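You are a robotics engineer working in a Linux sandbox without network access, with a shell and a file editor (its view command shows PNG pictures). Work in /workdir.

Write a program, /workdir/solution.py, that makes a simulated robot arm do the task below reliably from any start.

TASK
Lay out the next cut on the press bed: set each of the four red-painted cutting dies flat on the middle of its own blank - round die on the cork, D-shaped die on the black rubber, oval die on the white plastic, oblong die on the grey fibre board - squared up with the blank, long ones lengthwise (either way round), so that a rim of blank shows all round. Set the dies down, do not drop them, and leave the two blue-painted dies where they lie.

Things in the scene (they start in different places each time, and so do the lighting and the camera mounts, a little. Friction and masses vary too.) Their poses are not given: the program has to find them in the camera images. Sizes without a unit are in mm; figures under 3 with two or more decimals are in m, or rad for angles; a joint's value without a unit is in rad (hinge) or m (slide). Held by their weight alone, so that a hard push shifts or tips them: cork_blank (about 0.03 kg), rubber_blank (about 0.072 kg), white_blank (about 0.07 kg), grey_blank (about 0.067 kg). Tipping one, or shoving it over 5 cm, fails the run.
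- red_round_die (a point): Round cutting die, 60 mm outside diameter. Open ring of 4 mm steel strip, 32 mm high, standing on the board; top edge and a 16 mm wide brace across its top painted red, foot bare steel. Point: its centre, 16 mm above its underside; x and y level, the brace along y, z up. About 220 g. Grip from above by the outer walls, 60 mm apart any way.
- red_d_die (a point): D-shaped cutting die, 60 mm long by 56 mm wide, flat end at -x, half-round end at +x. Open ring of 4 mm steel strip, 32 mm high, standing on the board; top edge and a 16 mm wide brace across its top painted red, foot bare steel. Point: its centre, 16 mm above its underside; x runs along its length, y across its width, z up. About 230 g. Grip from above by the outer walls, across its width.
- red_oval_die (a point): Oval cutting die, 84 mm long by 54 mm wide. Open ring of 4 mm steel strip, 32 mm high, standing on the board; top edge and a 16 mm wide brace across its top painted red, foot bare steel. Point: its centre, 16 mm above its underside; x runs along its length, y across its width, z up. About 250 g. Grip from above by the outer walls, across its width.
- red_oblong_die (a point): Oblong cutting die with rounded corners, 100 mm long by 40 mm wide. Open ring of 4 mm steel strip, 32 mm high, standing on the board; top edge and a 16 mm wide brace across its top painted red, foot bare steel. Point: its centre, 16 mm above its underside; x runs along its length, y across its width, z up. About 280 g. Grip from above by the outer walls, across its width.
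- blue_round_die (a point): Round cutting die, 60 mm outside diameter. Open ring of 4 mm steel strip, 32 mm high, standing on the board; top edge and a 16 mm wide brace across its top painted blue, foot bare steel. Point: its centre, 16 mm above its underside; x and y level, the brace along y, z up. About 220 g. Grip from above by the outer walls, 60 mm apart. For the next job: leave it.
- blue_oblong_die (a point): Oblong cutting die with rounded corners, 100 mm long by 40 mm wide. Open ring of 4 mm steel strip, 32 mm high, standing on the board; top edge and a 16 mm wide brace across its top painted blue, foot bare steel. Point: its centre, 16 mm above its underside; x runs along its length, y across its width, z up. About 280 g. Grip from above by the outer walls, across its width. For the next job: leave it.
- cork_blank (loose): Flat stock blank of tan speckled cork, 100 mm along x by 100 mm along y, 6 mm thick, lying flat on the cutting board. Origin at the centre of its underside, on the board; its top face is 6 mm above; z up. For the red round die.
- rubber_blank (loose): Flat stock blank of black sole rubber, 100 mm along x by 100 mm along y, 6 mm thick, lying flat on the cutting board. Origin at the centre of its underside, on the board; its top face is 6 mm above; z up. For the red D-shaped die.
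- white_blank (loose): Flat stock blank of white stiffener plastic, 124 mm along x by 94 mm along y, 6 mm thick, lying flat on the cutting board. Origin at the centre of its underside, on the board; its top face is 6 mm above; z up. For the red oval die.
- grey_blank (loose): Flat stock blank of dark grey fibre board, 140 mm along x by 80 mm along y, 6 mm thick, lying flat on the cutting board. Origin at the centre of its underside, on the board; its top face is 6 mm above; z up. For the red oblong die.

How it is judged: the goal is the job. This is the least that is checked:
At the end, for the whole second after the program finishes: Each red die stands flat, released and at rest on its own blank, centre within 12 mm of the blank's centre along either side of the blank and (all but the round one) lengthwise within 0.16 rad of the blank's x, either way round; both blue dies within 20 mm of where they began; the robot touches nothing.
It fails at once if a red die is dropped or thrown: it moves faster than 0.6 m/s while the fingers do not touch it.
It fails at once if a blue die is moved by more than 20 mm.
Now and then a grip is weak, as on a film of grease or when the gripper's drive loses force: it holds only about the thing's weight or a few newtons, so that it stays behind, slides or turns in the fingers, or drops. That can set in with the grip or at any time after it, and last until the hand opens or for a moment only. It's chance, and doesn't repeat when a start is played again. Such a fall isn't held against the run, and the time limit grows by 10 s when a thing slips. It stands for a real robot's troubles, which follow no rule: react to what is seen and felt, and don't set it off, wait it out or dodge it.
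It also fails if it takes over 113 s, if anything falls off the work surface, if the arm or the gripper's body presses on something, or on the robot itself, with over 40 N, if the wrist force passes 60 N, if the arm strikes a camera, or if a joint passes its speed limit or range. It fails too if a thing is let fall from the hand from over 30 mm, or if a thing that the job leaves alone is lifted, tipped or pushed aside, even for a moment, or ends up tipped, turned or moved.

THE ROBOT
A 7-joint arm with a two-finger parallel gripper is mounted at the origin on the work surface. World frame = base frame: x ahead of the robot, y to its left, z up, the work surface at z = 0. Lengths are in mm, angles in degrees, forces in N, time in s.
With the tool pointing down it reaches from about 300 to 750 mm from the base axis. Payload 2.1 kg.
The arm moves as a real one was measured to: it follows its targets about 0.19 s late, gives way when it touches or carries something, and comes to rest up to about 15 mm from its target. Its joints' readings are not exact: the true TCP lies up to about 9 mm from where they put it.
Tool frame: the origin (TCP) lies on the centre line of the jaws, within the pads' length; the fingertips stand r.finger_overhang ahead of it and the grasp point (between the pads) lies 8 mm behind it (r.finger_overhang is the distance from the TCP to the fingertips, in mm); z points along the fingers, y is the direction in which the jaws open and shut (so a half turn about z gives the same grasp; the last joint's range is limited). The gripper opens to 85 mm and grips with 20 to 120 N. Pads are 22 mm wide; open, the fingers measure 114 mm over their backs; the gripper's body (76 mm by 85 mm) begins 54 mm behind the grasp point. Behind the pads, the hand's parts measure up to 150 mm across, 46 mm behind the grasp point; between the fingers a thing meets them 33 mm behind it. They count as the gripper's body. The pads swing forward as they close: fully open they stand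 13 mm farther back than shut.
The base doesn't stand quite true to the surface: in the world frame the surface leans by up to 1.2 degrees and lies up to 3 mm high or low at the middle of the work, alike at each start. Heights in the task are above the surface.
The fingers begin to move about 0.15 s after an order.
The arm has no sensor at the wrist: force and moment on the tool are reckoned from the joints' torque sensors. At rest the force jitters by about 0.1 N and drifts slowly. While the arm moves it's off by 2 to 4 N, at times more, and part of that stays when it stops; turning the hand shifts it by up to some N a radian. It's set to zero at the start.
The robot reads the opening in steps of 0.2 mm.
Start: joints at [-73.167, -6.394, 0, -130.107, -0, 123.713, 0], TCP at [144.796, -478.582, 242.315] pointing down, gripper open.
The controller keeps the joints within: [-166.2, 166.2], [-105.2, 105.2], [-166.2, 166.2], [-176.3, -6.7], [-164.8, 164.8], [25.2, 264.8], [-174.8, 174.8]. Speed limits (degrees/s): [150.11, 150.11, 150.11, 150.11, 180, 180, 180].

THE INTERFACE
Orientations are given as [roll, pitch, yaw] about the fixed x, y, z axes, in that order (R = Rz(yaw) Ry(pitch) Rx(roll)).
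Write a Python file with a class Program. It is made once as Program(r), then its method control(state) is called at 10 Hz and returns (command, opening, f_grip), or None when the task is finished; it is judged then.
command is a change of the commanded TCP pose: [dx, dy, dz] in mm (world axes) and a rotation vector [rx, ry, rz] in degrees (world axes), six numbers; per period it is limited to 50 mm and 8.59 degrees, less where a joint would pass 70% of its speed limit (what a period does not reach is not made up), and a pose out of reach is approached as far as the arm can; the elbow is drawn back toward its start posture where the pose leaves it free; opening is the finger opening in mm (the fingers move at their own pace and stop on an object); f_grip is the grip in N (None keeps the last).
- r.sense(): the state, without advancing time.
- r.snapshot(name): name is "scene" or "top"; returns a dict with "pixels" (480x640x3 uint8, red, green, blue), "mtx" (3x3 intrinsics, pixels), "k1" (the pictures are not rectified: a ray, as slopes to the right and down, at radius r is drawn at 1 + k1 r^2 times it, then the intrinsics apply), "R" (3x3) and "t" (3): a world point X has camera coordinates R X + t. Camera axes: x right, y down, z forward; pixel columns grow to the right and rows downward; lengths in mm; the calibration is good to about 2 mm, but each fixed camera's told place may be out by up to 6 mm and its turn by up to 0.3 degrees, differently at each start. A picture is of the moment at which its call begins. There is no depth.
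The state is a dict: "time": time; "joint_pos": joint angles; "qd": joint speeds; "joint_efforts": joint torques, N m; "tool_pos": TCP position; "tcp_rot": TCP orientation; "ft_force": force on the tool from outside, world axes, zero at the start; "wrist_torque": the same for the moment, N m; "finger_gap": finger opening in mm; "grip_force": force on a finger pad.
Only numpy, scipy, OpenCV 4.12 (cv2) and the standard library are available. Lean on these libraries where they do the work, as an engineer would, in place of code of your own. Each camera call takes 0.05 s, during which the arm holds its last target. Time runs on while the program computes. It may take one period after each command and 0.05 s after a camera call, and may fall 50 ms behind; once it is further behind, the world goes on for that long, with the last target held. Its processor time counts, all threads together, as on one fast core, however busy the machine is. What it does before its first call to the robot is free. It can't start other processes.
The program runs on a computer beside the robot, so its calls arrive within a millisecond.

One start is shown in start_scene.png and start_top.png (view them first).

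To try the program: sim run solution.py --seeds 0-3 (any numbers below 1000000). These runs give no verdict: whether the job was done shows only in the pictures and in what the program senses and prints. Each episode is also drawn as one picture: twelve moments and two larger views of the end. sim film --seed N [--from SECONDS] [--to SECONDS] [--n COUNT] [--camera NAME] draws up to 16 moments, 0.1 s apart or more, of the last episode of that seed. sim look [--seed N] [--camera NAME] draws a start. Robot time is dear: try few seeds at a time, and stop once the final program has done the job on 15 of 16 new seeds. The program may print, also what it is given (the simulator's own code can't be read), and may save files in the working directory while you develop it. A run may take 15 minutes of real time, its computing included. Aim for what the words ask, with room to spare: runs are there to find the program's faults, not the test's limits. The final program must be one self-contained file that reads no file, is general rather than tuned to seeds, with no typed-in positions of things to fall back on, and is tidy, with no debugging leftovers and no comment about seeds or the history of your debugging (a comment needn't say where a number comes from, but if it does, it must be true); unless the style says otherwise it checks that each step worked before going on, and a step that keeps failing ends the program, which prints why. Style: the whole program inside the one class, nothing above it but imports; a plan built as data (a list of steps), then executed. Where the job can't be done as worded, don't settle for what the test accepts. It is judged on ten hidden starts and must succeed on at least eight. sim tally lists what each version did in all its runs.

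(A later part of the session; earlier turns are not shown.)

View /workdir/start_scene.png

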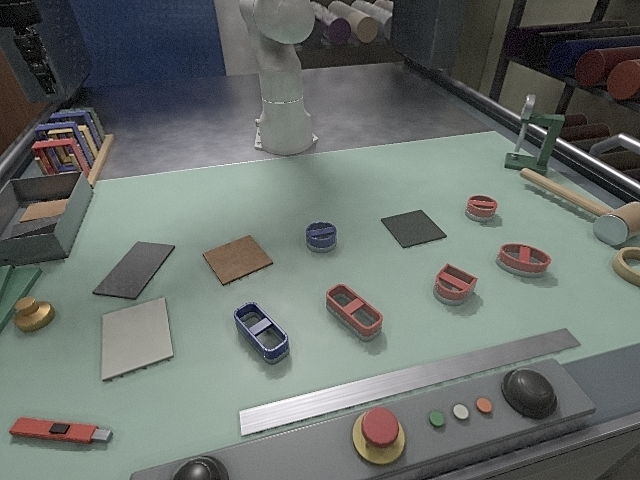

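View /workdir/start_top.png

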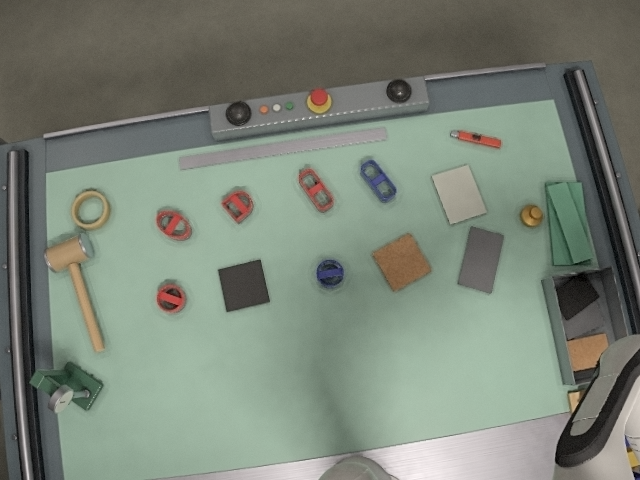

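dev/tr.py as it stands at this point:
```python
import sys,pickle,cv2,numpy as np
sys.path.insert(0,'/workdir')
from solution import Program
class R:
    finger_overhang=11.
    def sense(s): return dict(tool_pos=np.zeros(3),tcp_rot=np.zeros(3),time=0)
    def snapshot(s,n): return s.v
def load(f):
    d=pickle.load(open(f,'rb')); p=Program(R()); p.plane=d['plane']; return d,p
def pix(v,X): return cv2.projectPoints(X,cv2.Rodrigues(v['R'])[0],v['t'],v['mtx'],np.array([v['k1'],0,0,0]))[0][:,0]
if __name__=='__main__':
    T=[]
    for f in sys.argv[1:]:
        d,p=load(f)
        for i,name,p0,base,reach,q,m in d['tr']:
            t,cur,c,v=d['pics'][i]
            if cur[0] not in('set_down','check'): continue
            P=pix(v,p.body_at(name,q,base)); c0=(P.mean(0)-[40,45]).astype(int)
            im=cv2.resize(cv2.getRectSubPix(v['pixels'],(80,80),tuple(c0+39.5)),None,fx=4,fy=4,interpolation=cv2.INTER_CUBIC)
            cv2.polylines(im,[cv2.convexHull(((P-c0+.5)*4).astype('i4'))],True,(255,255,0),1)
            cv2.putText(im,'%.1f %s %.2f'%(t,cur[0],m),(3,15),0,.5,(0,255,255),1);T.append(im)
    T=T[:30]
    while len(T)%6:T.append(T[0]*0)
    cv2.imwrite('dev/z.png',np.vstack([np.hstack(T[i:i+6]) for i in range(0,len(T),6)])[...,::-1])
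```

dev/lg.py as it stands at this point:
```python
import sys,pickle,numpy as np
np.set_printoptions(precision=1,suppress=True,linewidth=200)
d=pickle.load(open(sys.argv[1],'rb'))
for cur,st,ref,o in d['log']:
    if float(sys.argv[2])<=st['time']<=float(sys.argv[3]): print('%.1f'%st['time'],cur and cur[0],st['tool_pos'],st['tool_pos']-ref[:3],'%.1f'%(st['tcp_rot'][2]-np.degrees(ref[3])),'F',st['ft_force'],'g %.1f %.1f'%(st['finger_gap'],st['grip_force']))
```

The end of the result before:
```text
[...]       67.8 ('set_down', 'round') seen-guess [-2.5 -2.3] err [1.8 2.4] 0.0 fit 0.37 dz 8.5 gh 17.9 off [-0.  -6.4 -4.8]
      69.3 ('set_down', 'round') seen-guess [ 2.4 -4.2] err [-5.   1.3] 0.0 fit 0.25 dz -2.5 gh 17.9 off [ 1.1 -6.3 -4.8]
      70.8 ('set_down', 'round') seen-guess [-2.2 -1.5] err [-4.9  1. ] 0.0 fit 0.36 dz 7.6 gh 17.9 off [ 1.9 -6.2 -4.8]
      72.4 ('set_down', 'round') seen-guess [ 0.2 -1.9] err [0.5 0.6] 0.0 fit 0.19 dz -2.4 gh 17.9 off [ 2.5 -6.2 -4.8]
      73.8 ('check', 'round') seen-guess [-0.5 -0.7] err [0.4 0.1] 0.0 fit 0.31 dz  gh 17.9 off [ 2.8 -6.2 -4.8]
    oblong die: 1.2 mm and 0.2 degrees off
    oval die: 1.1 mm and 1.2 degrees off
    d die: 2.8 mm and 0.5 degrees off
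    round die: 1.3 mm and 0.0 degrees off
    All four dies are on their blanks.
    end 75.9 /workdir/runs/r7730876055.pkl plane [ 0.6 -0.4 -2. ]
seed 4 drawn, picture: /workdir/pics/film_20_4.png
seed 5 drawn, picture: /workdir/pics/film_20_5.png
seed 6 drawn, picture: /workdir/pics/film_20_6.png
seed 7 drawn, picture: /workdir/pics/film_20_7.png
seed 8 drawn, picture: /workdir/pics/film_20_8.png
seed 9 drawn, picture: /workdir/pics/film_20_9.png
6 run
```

```bash
cd /workdir; cat > dev/v6.py <<'E'
from tr import *
d,p=load('runs/r7216602955.pkl')
rows=[]
for i in(0,2,4):
    p.r.v=d['pics'][i][3]; v=p.look('top'); sl=np.s_[150:340,120:540]
    im=v['pixels'].copy(); m=im.copy(); m[v['die']]=[255,255,0]
    rows.append(cv2.resize(np.hstack([im[sl],m[sl]]),None,fx=2.2,fy=2.2))
    for h,c in p.blobs(v,v['die'],500,6500):
        rays=p.edge(v,v['die_level'],h); mid,_,a=cv2.minAreaRect(p.on_level(v,rays,22.))
        print(i,c,[ (round(f[1],2)) for f in [p.fit(v,n,rays,[[*mid,np.radians(a+t)] for t in range(0,360,15)]) for n in p.DIES]])
cv2.imwrite('dev/y.png',np.vstack(rows)[...,::-1])
E
python3 dev/v6.py; python3 dev/tr.py runs/r7607064264.pkl;  python3 dev/lg.py runs/r7607064264.pkl 25.5 27.6;python3 dev/lg.py runs/r7730876055.pkl 40.5 57
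```

View /workdir/dev/y.png

View /workdir/dev/z.png

```text
0 [477.93731689 -16.8875885 ] [np.float64(2.52), np.float64(1.53), np.float64(1.05), np.float64(0.96)]
0 [471.5567627  186.30900574] [np.float64(0.98), np.float64(1.43), np.float64(2.46), np.float64(2.87)]
0 [629.89324951 315.00967407] [np.float64(3.44), np.float64(1.61), np.float64(0.31), np.float64(1.14)]
0 [ 663.8392334  -166.79188538] [np.float64(1.82), np.float64(0.75), np.float64(0.81), np.float64(1.39)]
2 [477.93719482 -16.88543892] [np.float64(2.17), np.float64(1.49), np.float64(0.98), np.float64(0.87)]
2 [459.36859131 188.13627625] [np.float64(0.72), np.float64(1.31), np.float64(1.81), np.float64(2.12)]
2 [630.39038086 315.3374939 ] [np.float64(3.49), np.float64(1.61), np.float64(0.29), np.float64(1.14)]
2 [ 660.73114014 -171.02638245] [np.float64(2.07), np.float64(1.06), np.float64(0.7), np.float64(0.84)]
4 [477.93719482 -16.88543892] [np.float64(2.17), np.float64(1.47), np.float64(0.98), np.float64(0.87)]
4 [471.5567627  186.30900574] [np.float64(1.0), np.float64(1.41), np.float64(2.42), np.float64(2.91)]
4 [629.81506348 314.99038696] [np.float64(3.48), np.float64(1.62), np.float64(0.28), np.float64(1.13)]
4 [ 660.73742676 -171.06434631] [np.float64(2.06), np.float64(1.04), np.float64(0.72), np.float64(0.89)]
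25.5 set_down [459.5  -9.4  28. ] [-1.9  0.   8.8] 0.0 F [ 4.7  1.9 -2.2] g 52.4 55.5
25.6 set_down [458.8  -9.4  27.1] [-2.5  0.  10.4] 0.0 F [ 4.7  1.1 -2. ] g 52.4 55.5
25.7 set_down [458.5  -9.4  25.4] [-2.8  0.  11. ] 0.0 F [ 5.   1.2 -1.5] g 52.4 55.5
25.8 set_down [458.2  -9.4  22.2] [-3.1 -0.  10.2] 0.0 F [ 4.4  2.  -1.7] g 52.4 55.5
25.9 set_down [459.2  -9.5  21.5] [-2.1 -0.1 12. ] 0.0 F [2.3 1.8 9.4] g 52.4 56.8
26.0 set_down [459.3  -9.5  21.5] [-2.  -0.1  0. ] 0.0 F [2.5 1.7 7.3] g 52.4 56.4
26.2 set_down [459.6  -9.5  21.7] [-1.7 -0.1  0.2] 0.0 F [3.6 1.4 1.9] g 52.4 55.9
26.3 set_down [459.4  -9.5  21.3] [-1.9 -0.1 -0.2] 0.0 F [4.5 1.3 0.5] g 58.4 0.0
26.4 set_down [459.4  -9.5  19.9] [-1.9 -0.1 -1.7] 0.0 F [6.3 1.3 0.9] g 72.5 0.0
26.5 set_down [459.9  -9.5  18.5] [-1.4 -0.1 -3. ] 0.0 F [5.2 1.5 0.8] g 84.5 0.0
26.6 set_down [461.1  -9.6  18.2] [-0.2 -0.1 -3.4] 0.0 F [4.4 1.5 0.5] g 85.1 0.0
26.7 set_down [462.4  -9.6  18.6] [ 1.1 -0.2 -2.9] 0.0 F [4.5 1.3 0.1] g 85.1 0.0
26.8 set_down [463.3  -9.6  19.1] [ 2.  -0.2 -5.3] 0.0 F [ 4.   1.9 -0.4] g 85.1 0.0
26.9 set_down [464.1  -9.6  19.5] [  2.8  -0.2 -13.6] 0.0 F [ 3.9  2.2 -0.6] g 85.1 0.0
27.0 set_down [465.4  -9.6  20.6] [  4.1  -0.2 -26.9] 0.0 F [ 4.2  0.9 -0.7] g 85.1 0.0
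27.1 set_down [466.2  -9.6  25.5] [  4.8  -0.2 -42. ] 0.0 F [ 3.4  1.5 -1.6] g 85.1 0.0
27.2 set_down [467.1  -9.5  37.6] [  5.8  -0.1 -44.3] 0.0 F [ 4.6  1.6 -1.9] g 85.1 0.0
27.3 set_down [468.6  -9.4  56.8] [  7.3   0.1 -33.9] 0.0 F [ 5.8  1.3 -1. ] g 85.1 0.0
27.4 set_down [469.5  -9.3  77.8] [  8.2   0.2 -15.8] 0.0 F [5.5 0.4 0.7] g 85.1 0.0
27.5 check [469.7  -9.2  95.1] [8.3 0.2 1.5] 0.0 F [ 5.5  0.6 -0.6] g 85.1 0.0
27.6 check [467.7  -9.2 104.1] [ 6.4  0.2 10.6] 0.0 F [5.4 1.  0.6] g 85.1 0.0
40.6 set_down [605.7 336.8  31.1] [-0.2 -0.8  3.1] -0.0 F [-0.6  1.9 -1.6] g 55.1 56.1
40.7 set_down [605.7 337.2  29.5] [-0.2 -0.5  1.5] -0.0 F [-0.9  1.4 -2.5] g 55.1 56.1
40.8 set_down [605.6 337.5  28.5] [-0.3 -0.1  0.5] 0.0 F [-0.4  1.4 -3.2] g 55.1 56.1
40.9 set_down [605.5 337.8  28.1] [-0.3  0.2  0.1] 0.0 F [-0.5  1.4 -3.6] g 55.1 56.1
41.0 set_down [605.6 337.9  27.9] [-2.6  1.4 -0.1] 0.0 F [-0.9  1.  -3.2] g 55.1 56.1
41.1 set_down [605.9 337.4  27.8] [-9.3  4.2 -0.2] 0.0 F [-0.6  1.4 -2.8] g 55.1 56.1
41.2 set_down [607.3 335.   27.7] [-10.2   3.   -0.3] 0.0 F [-1.1  1.4 -3.7] g 55.1 56.1
41.3 set_down [610.5 331.7  28.1] [-7.  -0.3  0.1] 0.0 F [-1.9  1.1 -4. ] g 55.1 56.1
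41.4 set_down [613.7 329.7  28.5] [-3.8 -2.3  0.5] -0.0 F [-1.8  1.2 -3.3] g 55.1 56.1
41.5 set_down [615.9 329.6  28.7] [-1.6 -2.4  0.6] -0.1 F [-1.8  1.6 -3.2] g 55.1 56.1
41.6 set_down [617.5 330.6  28.4] [-0.1 -1.4  0.4] -0.1 F [-1.6  2.  -3.6] g 55.1 56.1
41.7 set_down [618.4 331.8  27.8] [ 0.9 -0.2  2.2] -0.0 F [-1.7  1.6 -3.1] g 55.1 56.1
41.8 set_down [618.7 332.8  26.7] [1.2 0.9 3.4] -0.0 F [-1.2  2.1 -2.6] g 55.1 56.1
41.9 set_down [618.5 333.4  24.7] [1.  1.4 3.9] 0.0 F [-1.6  1.3 -1.8] g 55.1 56.1
42.0 set_down [618.1 333.4  22.3] [0.6 1.4 3.9] 0.0 F [-1.5  0.7 -2.4] g 55.1 56.1
42.1 set_down [617.8 333.   19.8] [0.2 1.1 3.8] 0.0 F [-1.4  1.7 -2.8] g 55.1 56.1
42.2 set_down [617.5 332.5  17.5] [0.  0.5 3.9] 0.0 F [-0.7  1.6 -1.7] g 55.1 56.1
42.3 set_down [617.3 331.9  15.3] [-0.2 -0.1  4.1] -0.0 F [-1.1  2.1 -2.5] g 55.1 56.1
42.4 set_down [617.2 331.7  13.9] [-0.3 -0.3  5.1] -0.0 F [-4.8 -0.   2.7] g 55.1 56.7
42.5 set_down [617.6 331.8  14. ] [ 0.1 -0.2  0.1] -0.0 F [-3.3  0.6  1.4] g 55.1 56.5
42.7 set_down [617.8 332.   14.2] [ 0.3  0.  -1.7] -0.0 F [-1.5  1.4 -2.4] g 55.1 56.2
42.8 set_down [617.8 332.   14.2] [ 0.3  0.1 -6.7] -0.0 F [-1.5  1.5 -2.6] g 55.1 56.2
42.9 set_down [618.2 332.3  14.6] [ 0.7  0.4 -8.4] 0.0 F [-1.4  1.5 -2.9] g 55.1 56.2
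43.0 set_down [619.2 333.   15.6] [ 1.6  1.  -7.4] 0.0 F [-0.5  1.1 -2.6] g 55.1 56.2
43.1 set_down [620.2 333.7  16.7] [ 2.7  1.7 -6.3] 0.0 F [-0.4  1.7 -3.3] g 55.1 56.2
43.2 set_down [620.9 334.1  17.3] [ 3.3  2.1 -5.6] 0.0 F [-0.4  1.5 -3.7] g 55.1 56.2
43.3 set_down [621.2 334.2  17.6] [ 3.6  2.2 -5.3] 0.0 F [-0.5  1.7 -4.1] g 55.1 56.2
43.4 set_down [621.3 334.3  17.9] [ 3.8  2.3 -5. ] 0.0 F [-0.7  1.9 -4. ] g 55.1 56.2
43.5 set_down [621.6 334.4  18.7] [ 4.1  2.4 -4.3] 0.0 F [-1.1  1.6 -4.1] g 55.1 56.2
43.6 set_down [621.9 334.5  19.9] [ 4.4  2.5 -3.1] 0.0 F [-1.2  1.2 -4.5] g 55.1 56.2
43.7 set_down [621.8 334.4  21.2] [ 4.3  2.4 -1.7] 0.0 F [-0.4  1.3 -4.3] g 55.1 56.2
43.8 set_down [621.5 334.2  22.5] [ 4.   2.2 -0.5] 0.0 F [-0.9  1.3 -3.5] g 55.1 56.2
43.9 set_down [621.2 334.   23.3] [3.7 2.  0.3] 0.0 F [-1.   1.6 -3.8] g 55.1 56.2
44.0 set_down [620.8 333.8  23.6] [3.3 1.8 0.6] 0.0 F [-0.8  1.7 -4.2] g 55.1 56.2
44.1 set_down [620.1 333.4  23.4] [2.5 1.5 0.4] 0.0 F [ 0.1  1.6 -4.1] g 55.1 56.2
44.2 set_down [618.6 332.7  22.8] [ 2.1 -0.6 -0.2] 0.0 F [-0.4  1.5 -4.1] g 55.1 56.1
44.3 set_down [617.7 332.6  22.6] [ 3.2 -3.5 -0.4] 0.0 F [-0.2  1.5 -4.2] g 55.1 56.1
44.4 set_down [616.3 333.6  22.6] [ 2.8 -3.8 -0.4] 0.1 F [ 0.3  0.7 -3.4] g 55.1 56.1
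44.5 set_down [614.5 335.5  22.9] [ 1.  -1.8 -0.1] 0.3 F [-0.8  1.1 -2.9] g 55.1 56.1
44.6 set_down [613.1 337.2  23.2] [-0.5 -0.2  0.2] 0.4 F [-0.3  1.5 -3.4] g 55.1 56.1
44.7 set_down [612.3 337.9  23.5] [-1.2  0.5  2.9] 0.4 F [ 0.1  1.4 -3.4] g 55.1 56.1
44.8 set_down [612.  337.6  23.2] [-1.5  0.2  5. ] 0.4 F [ 0.2  2.  -3.1] g 55.1 56.1
44.9 set_down [611.4 336.4  22.2] [-2.1 -1.   6.5] 0.3 F [ 0.3  2.2 -2.4] g 55.1 56.1
45.0 set_down [610.6 335.   21. ] [-2.9 -2.4  7.6] 0.2 F [-0.4  2.2 -2. ] g 55.1 56.1
45.1 set_down [609.6 333.9  19.8] [-3.9 -3.5  8.9] 0.2 F [-1.1  2.2 -2.3] g 55.1 56.1
45.2 set_down [608.5 333.4  18.7] [-5.  -4.  10.2] 0.1 F [-1.1  1.2 -2. ] g 55.1 56.1
45.3 set_down [608.2 333.6  17.4] [-5.3 -3.8 11.2] 0.1 F [-0.6  0.7 -1.4] g 55.1 56.1
45.4 set_down [608.6 334.4  14.8] [-4.9 -3.  11. ] 0.1 F [ 0.3  1.1 -2. ] g 55.1 56.1
45.5 set_down [609.1 334.8  14.2] [-4.5 -2.6 12.8] 0.1 F [-4.2 -0.5  4. ] g 55.1 56.8
45.6 set_down [609.  334.8  14. ] [-4.5 -2.6 -0.1] 0.1 F [-5.  -1.5  6.4] g 55.1 57.2
45.8 set_down [609.3 334.9  14.3] [-4.3 -2.5 -1.9] 0.1 F [-2.9 -0.4  1.6] g 55.1 56.6
45.9 set_down [610.  335.3  14.3] [-3.5 -2.1 -6.7] 0.1 F [-1.5  1.1 -1. ] g 55.1 56.2
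46.0 set_down [610.6 335.7  14.4] [-2.9 -1.7 -8.7] 0.1 F [-0.6  0.9 -2.2] g 55.1 56.2
46.1 set_down [611.4 336.2  14.8] [-2.2 -1.2 -8.3] 0.1 F [-0.8  0.7 -3.2] g 55.1 56.2
46.2 set_down [612.5 336.8  15.9] [-1.  -0.6 -7.1] 0.1 F [-1.2  1.  -2.3] g 55.1 56.2
46.3 set_down [614.  337.7  17.3] [ 0.4  0.3 -5.7] 0.1 F [-1.4  2.5 -2.6] g 55.1 56.2
46.4 set_down [615.3 338.4  18.7] [ 1.8  1.  -4.4] 0.0 F [-1.6  1.7 -2.6] g 55.1 56.2
46.5 set_down [616.2 338.9  19.6] [ 2.7  1.5 -3.4] 0.0 F [-1.8  1.2 -3.6] g 55.1 56.1
46.6 set_down [616.7 339.2  20.1] [ 3.2  1.8 -3. ] 0.0 F [-1.1  1.  -3.2] g 55.1 56.1
46.7 set_down [616.8 339.3  20.2] [ 3.3  1.9 -2.8] 0.0 F [-1.7  1.2 -3.2] g 55.1 56.1
46.8 set_down [616.8 339.3  20.2] [ 3.3  1.9 -2.8] 0.0 F [-1.6  1.1 -3.3] g 55.1 56.1
46.9 set_down [616.8 339.3  20.2] [ 3.3  1.9 -2.8] 0.0 F [-1.7  1.1 -3.4] g 55.1 56.1
47.0 set_down [616.6 339.2  20.2] [ 3.1  1.8 -2.9] 0.0 F [-1.4  1.1 -3.1] g 55.1 56.1
47.1 set_down [616.1 338.9  20.2] [ 2.6  1.5 -2.9] 0.0 F [-0.8  1.8 -3.1] g 55.1 56.1
47.2 set_down [615.7 338.6  20.3] [ 2.1  1.2 -2.7] -0.0 F [-0.3  1.7 -2.3] g 55.1 56.1
47.3 set_down [615.3 338.4  20.6] [ 2.2  0.6 -2.4] -0.0 F [-0.1  1.8 -2.4] g 55.1 56.1
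47.4 set_down [615.1 338.5  20.8] [ 2.5  0.3 -2.3] -0.0 F [-0.1  1.7 -2.5] g 55.1 56.1
47.5 set_down [614.8 338.7  20.8] [ 2.2  0.6 -2.2] 0.0 F [-0.2  1.6 -2.6] g 55.1 56.1
47.6 set_down [614.4 339.1  21.1] [ 1.9  1.  -2. ] 0.1 F [-0.7  1.2 -2.4] g 55.1 56.1
47.7 set_down [614.2 339.3  21.6] [ 1.7  1.1 -1.5] 0.1 F [-1.1  1.5 -2.7] g 55.1 56.1
47.8 set_down [614.2 339.3  22.3] [ 1.6  1.2 -0.8] 0.1 F [-0.7  1.5 -2.9] g 55.1 56.1
47.9 set_down [614.3 339.3  22.9] [ 1.7  1.1 -0.1] 0.1 F [-1.2  1.2 -3. ] g 55.1 56.1
48.0 set_down [614.4 339.1  23.3] [1.8 1.  0.3] 0.0 F [-0.6  1.3 -3.2] g 55.1 56.1
48.1 set_down [614.4 339.1  23.5] [1.9 0.9 0.5] 0.0 F [-0.5  1.3 -3.1] g 55.1 56.1
48.2 set_down [614.4 339.   23.5] [1.8 0.9 0.4] 0.0 F [-0.6  1.2 -3.1] g 55.1 56.1
48.3 set_down [614.4 339.   23.5] [1.8 0.9 0.4] 0.0 F [-0.5  1.3 -3.2] g 55.1 56.1
48.4 set_down [614.4 339.1  23.5] [1.8 1.  0.4] 0.0 F [-0.6  1.4 -3. ] g 55.1 56.1
48.5 set_down [614.2 339.1  23.4] [1.6 1.  2.7] 0.0 F [-0.7  1.6 -2.6] g 55.1 56.1
48.6 set_down [613.6 338.8  22.8] [1.  0.7 4.5] 0.0 F [-0.8  1.8 -2.7] g 55.1 56.1
48.7 set_down [612.4 338.1  21.5] [-0.2 -0.   5.7] 0.0 F [-1.1  1.8 -3.3] g 55.1 56.1
48.8 set_down [610.9 337.2  20.1] [-1.7 -0.9  6.6] 0.0 F [-1.   1.  -3.3] g 55.1 56.1
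48.9 set_down [609.5 336.4  18.6] [-3.1 -1.7  7.6] 0.0 F [-0.9  0.9 -2.9] g 55.1 56.1
49.0 set_down [608.3 335.6  17.4] [-4.3 -2.5  8.7] -0.0 F [-1.6  0.9 -2.8] g 55.1 56.1
49.1 set_down [607.2 335.   16.3] [-5.4 -3.1 10. ] -0.0 F [-0.7  1.2 -2.5] g 55.1 56.1
49.2 set_down [606.7 334.7  14.8] [-5.9 -3.4 11. ] -0.0 F [-0.9  1.6 -2.7] g 55.1 56.1
49.3 set_down [606.7 334.8  14.4] [-5.9 -3.3 13. ] -0.0 F [-4.  -0.   3.8] g 55.1 56.9
49.4 set_down [606.8 334.8  14.4] [-5.8 -3.3 -0. ] -0.0 F [-5.  -0.6  3.9] g 55.1 56.9
49.6 set_down [607.8 335.4  14.6] [-4.8 -2.7  0.3] -0.0 F [-1.5  1.2 -1.9] g 55.1 56.1
49.7 set_down [609.7 336.5  13.9] [-2.9 -1.6 -0.5] -0.0 F [-1.1  0.9  0. ] g 60.9 0.0
49.8 set_down [611.1 337.3  12.8] [-1.5 -0.8 -1.5] -0.0 F [-1.7  1.5 -0.9] g 74.9 0.0
49.9 set_down [611.3 337.5  12.1] [-1.2 -0.6 -2.3] -0.0 F [-1.4  1.6 -0.7] g 84.9 0.0
50.0 set_down [611.6 337.7  12.4] [-1.  -0.5 -2. ] -0.0 F [-1.9  1.4 -0.6] g 85.1 0.0
50.1 set_down [612.3 338.1  13.1] [-0.3 -0.1 -4.2] -0.0 F [-1.9  1.4 -0.4] g 85.1 0.0
50.2 set_down [613.4 338.7  14.1] [  0.8   0.5 -11.8] -0.0 F [-1.9  1.8 -1.1] g 85.1 0.0
50.3 set_down [615.5 339.9  16.3] [  3.    1.7 -24.1] -0.0 F [-1.8  1.4 -0.9] g 85.1 0.0
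50.4 set_down [618.8 341.7  21.3] [  6.2   3.6 -39.1] -0.0 F [-0.5  1.  -2.6] g 85.1 0.0
50.5 set_down [620.6 342.6  32.3] [  8.    4.5 -42.5] -0.0 F [-1.   2.1 -3.1] g 85.1 0.0
50.6 set_down [621.1 342.7  50. ] [  8.5   4.6 -33.4] -0.0 F [-1.7  2.6 -2.2] g 85.1 0.0
50.7 set_down [620.5 342.2  70.1] [  7.9   4.  -16.2] -0.0 F [ 0.1  2.1 -0. ] g 85.1 0.0
50.8 check [619.6 341.7  86.9] [7.1 3.5 0.5] -0.0 F [-1.5  1.4 -0.3] g 85.1 0.0
50.9 check [618.4 341.1  95.8] [5.8 3.  9.4] -0.0 F [-0.8  1.3 -1.4] g 85.1 0.0
51.0 pick [614.5 339.1  94. ] [1.9 4.6 7.7] 0.1 F [-0.4  1.6 -0.1] g 85.1 0.0
51.1 pick [610.9 336.3  89.4] [-1.7 12.7  3.5] 0.5 F [-1.7  1.8  0. ] g 85.1 0.0
51.2 pick [608.7 330.7  84.9] [-3.9 25.4 -0.5] 1.0 F [-0.8  2.1 -1.6] g 85.1 0.0
51.3 pick [609.1 320.6  81.4] [-3.5 40.7 -3.3] 1.3 F [-1.3  3.4 -1.1] g 85.1 0.0
51.4 pick [612.  303.8  79.5] [-0.6 56.7 -4.3] 1.8 F [-1.8  3.8 -0.9] g 85.1 0.0
51.5 pick [616.1 277.7  79.2] [ 3.4 67.1 -3.7] 2.2 F [-0.9  3.5 -2.8] g 85.1 0.0
51.6 pick [619.6 242.5  80. ] [ 6.9 68.3 -1.9] 2.5 F [-1.2  2.5 -1. ] g 85.1 0.0
51.7 pick [621.1 201.7  81.3] [ 8.4 63.9  0.5] 2.5 F [-1.   2.3 -1.4] g 85.1 0.0
51.8 pick [619.8 160.5  82.6] [ 7.1 59.1  2.7] 2.5 F [-0.8  1.1 -1.6] g 85.1 0.0
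51.9 pick [616.2 122.2  83.1] [ 3.4 57.2  4.2] 2.6 F [-1.3  1.4 -0.2] g 85.1 0.0
52.0 pick [611.6  87.6  82.6] [-1.2 59.1  4.7] 2.7 F [-0.2  1.2 -0.5] g 85.1 0.0
52.1 pick [607.6  55.3  81.5] [-5.2 63.3  4.6] 2.9 F [-1.   0.9 -0.7] g 85.1 0.0
52.2 pick [605.3  23.2  80. ] [-7.5 67.5  4.1] 3.0 F [-0.8  1.5 -0.6] g 85.1 0.0
52.3 pick [604.4 -10.5  78.8] [-8.5 70.3  3.9] 3.1 F [-1.2  2.2 -1. ] g 85.1 0.0
52.4 pick [603.1 -46.   79.2] [-9.8 71.3  5.3] 3.1 F [-0.5  1.9 -1.9] g 85.1 0.0
52.5 pick [600.9 -82.6  80. ] [-12.   71.1   7.1] 3.0 F [-0.5  1.4 -1.7] g 85.1 0.0
52.6 pick [ 600.7 -119.6   80.9] [-12.2  70.5   9. ] 2.9 F [-0.9  1.5 -0.6] g 85.1 0.0
52.7 pick [ 603.1 -156.5   80.5] [-9.8 70.   9.6] 2.9 F [-1.5  1.5 -0.5] g 85.1 0.0
52.8 pick [ 605.8 -192.6   78.2] [-7.1 66.7  8.2] 2.7 F [-0.3  1.4 -1. ] g 85.1 0.0
52.9 pick [ 607.6 -227.    74.6] [-5.4 57.8  5.3] 2.3 F [-0.4  0.7 -0.8] g 85.1 0.0
53.0 pick [ 608.9 -258.1   70.9] [-4.1 44.9  2.1] 1.8 F [-0.9  0.3 -0.9] g 85.1 0.0
53.1 pick [ 610.1 -284.1   67.7] [-2.9 29.9 -0.7] 1.2 F [-1.   1.5 -1.2] g 85.1 0.0
53.2 pick [ 611.5 -303.3   65.6] [-1.5 14.3 -2.8] 0.6 F [-0.3  1.  -1.6] g 85.1 0.0
53.3 pick [ 613.4 -314.5   64.5] [ 0.4  3.1 -1.3] 0.2 F [-0.2 -0.1 -2.5] g 85.1 0.0
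53.4 pick [ 616.1 -317.5   63.7] [3.1 0.1 5.7] 0.0 F [-1.4  0.8 -1. ] g 85.1 0.0
53.5 pick [ 618.2 -315.4   61.6] [ 5.2  2.2 15.8] 0.2 F [-1.2  0.1 -0.4] g 85.1 0.0
53.6 pick [ 617.8 -311.8   56.2] [ 4.8  5.8 18.2] 0.3 F [-0.2  0.1  0.3] g 85.1 0.0
53.7 pick [ 615.4 -309.5   48. ] [ 2.4  8.1 12.7] 0.4 F [ 0.1  1.4 -0.9] g 85.1 0.0
53.8 pick [ 613.5 -310.    40.2] [0.5 7.5 4.9] 0.2 F [ 0.1  0.8 -1.8] g 85.1 0.0
53.9 pick [ 612.9 -312.6   35.1] [-0.1  5.  -0.3] -0.0 F [-1.3  1.1 -0.8] g 85.1 0.0
54.0 pick [ 613.3 -315.4   33.1] [ 0.3  2.1 -2.3] -0.2 F [-0.2  1.5 -1.1] g 85.1 0.0
54.1 pick [ 614.  -317.6   33.3] [ 1.  -0.   0.3] -0.2 F [-1.6  1.2  0.3] g 85.1 0.0
54.2 pick [ 614.8 -318.6   33.5] [ 1.8 -1.   2.9] -0.0 F [-1.7  1.5  0.1] g 85.1 0.0
54.3 pick [ 615.6 -318.7   33.6] [ 2.6 -1.1  5.4] 0.2 F [-1.4  1.3 -0.1] g 85.1 0.0
54.4 pick [ 616.1 -318.3   32.9] [ 3.1 -0.7  7.1] 0.5 F [-1.1  1.6 -0.3] g 85.1 0.0
54.5 pick [ 615.8 -317.9   30.9] [ 2.8 -0.3  7.5] 0.6 F [-0.2  1.4 -0.2] g 85.1 0.0
54.6 pick [ 614.9 -317.7   27.7] [ 1.9 -0.1  6.7] 0.6 F [-1.5  1.2 -0. ] g 85.1 0.0
54.7 pick [ 613.9 -317.7   24. ] [ 0.9 -0.1  5.4] 0.4 F [ 0.4  0.8 -0.2] g 85.1 0.0
54.8 pick [ 613.1 -317.7   20.5] [ 0.1 -0.2  4.3] 0.3 F [-0.4  0.8 -0.4] g 85.1 0.0
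54.9 pick [ 612.7 -317.7   17.5] [-0.3 -0.2  3.1] 0.2 F [-0.3  1.3 -0.6] g 85.1 0.0
55.0 pick [ 612.6 -317.7   15.2] [-0.4 -0.1  0.9] 0.1 F [-0.4  0.7 -0.8] g 85.1 0.0
55.1 pick [ 612.5 -317.5   14. ] [-0.5  0.  -0.4] 0.1 F [-0.1  0.3 -1. ] g 85.1 0.0
55.2 pick [ 612.7 -317.5   13.7] [-0.3  0.1 -0.6] 0.0 F [-0.3  0.4 -0.8] g 79.5 0.0
55.3 pick [ 612.7 -317.6   13.7] [-0.3  0.  -0.7] 0.0 F [-0.  -0.2  0.3] g 65.8 0.3
55.4 pick [ 613.6 -318.3   15.3] [ 0.6 -0.7  0.9] -0.0 F [ 0.9  0.4 -1.5] g 58.4 56.4
55.5 pick [ 613.2 -317.8   14.2] [ 0.2 -0.2 -0.2] 0.0 F [-0.9  1.9  1.6] g 58.4 56.9
55.6 pick [ 613.2 -317.9   14.2] [ 0.2 -0.4 -2.4] -0.0 F [-0.   0.9  1.3] g 59.0 23.5
55.7 pick [ 613.2 -317.9   14.1] [ 0.2 -0.4 -9.2] 0.0 F [0.2 1.2 0.4] g 59.2 14.6
55.8 pick [ 613.3 -318.    14.4] [  0.3  -0.4 -20.3] 0.0 F [-0.3  1.3 -1.5] g 59.2 14.2
55.9 pick [ 614.1 -318.5   16.5] [  1.1  -0.9 -31.6] -0.0 F [-0.3 -0.  -3.5] g 59.2 13.2
56.0 pick [ 616.7 -319.8   23.9] [  3.7  -2.2 -35.5] 0.0 F [-1.2  1.5 -3.9] g 59.2 10.1
56.1 pick [ 618.7 -320.5   37. ] [  5.7  -2.9 -29.1] 0.0 F [-0.4  1.7 -3.8] g 58.2 12.8
56.2 pick [ 619.3 -320.8   53.5] [  6.3  -3.2 -14.9] 0.0 F [ 0.   0.5 -1.8] g 43.1 0.0
56.3 pick [ 619.1 -320.2   68.3] [ 6.1 -2.6 -0.1] -0.0 F [-1.5  0.1 -0.7] g 27.3 0.0
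56.4 carry [ 618.3 -319.5   77.2] [ 7.8 -2.3  8.8] -0.0 F [ 0.2  1.  -1. ] g 11.4 0.0
56.5 carry [ 616.5 -319.    78.5] [ 6.  -1.7 10.1] -0.0 F [ 0.2  0.5 -0.9] g 0.2 0.0
56.6 carry [ 612.6 -317.8   74.7] [ 2.1 -0.5  6.3] -0.0 F [-0.3  0.8 -1.3] g 0.0 0.0
56.7 park [ 608.6 -316.3   70.6] [1.5 1.5 1.2] -0.0 F [-0.6  0.7 -1.3] g 0.0 0.0
56.8 park [ 605.6 -315.6   68. ] [ 9.   3.6 -4.8] -0.1 F [-0.1  1.  -1. ] g 6.0 0.0
56.9 park [ 601.7 -316.5   66.5] [ 22.3   5.1 -11.9] -0.3 F [ 1.7  0.4 -1.1] g 20.7 0.0
```

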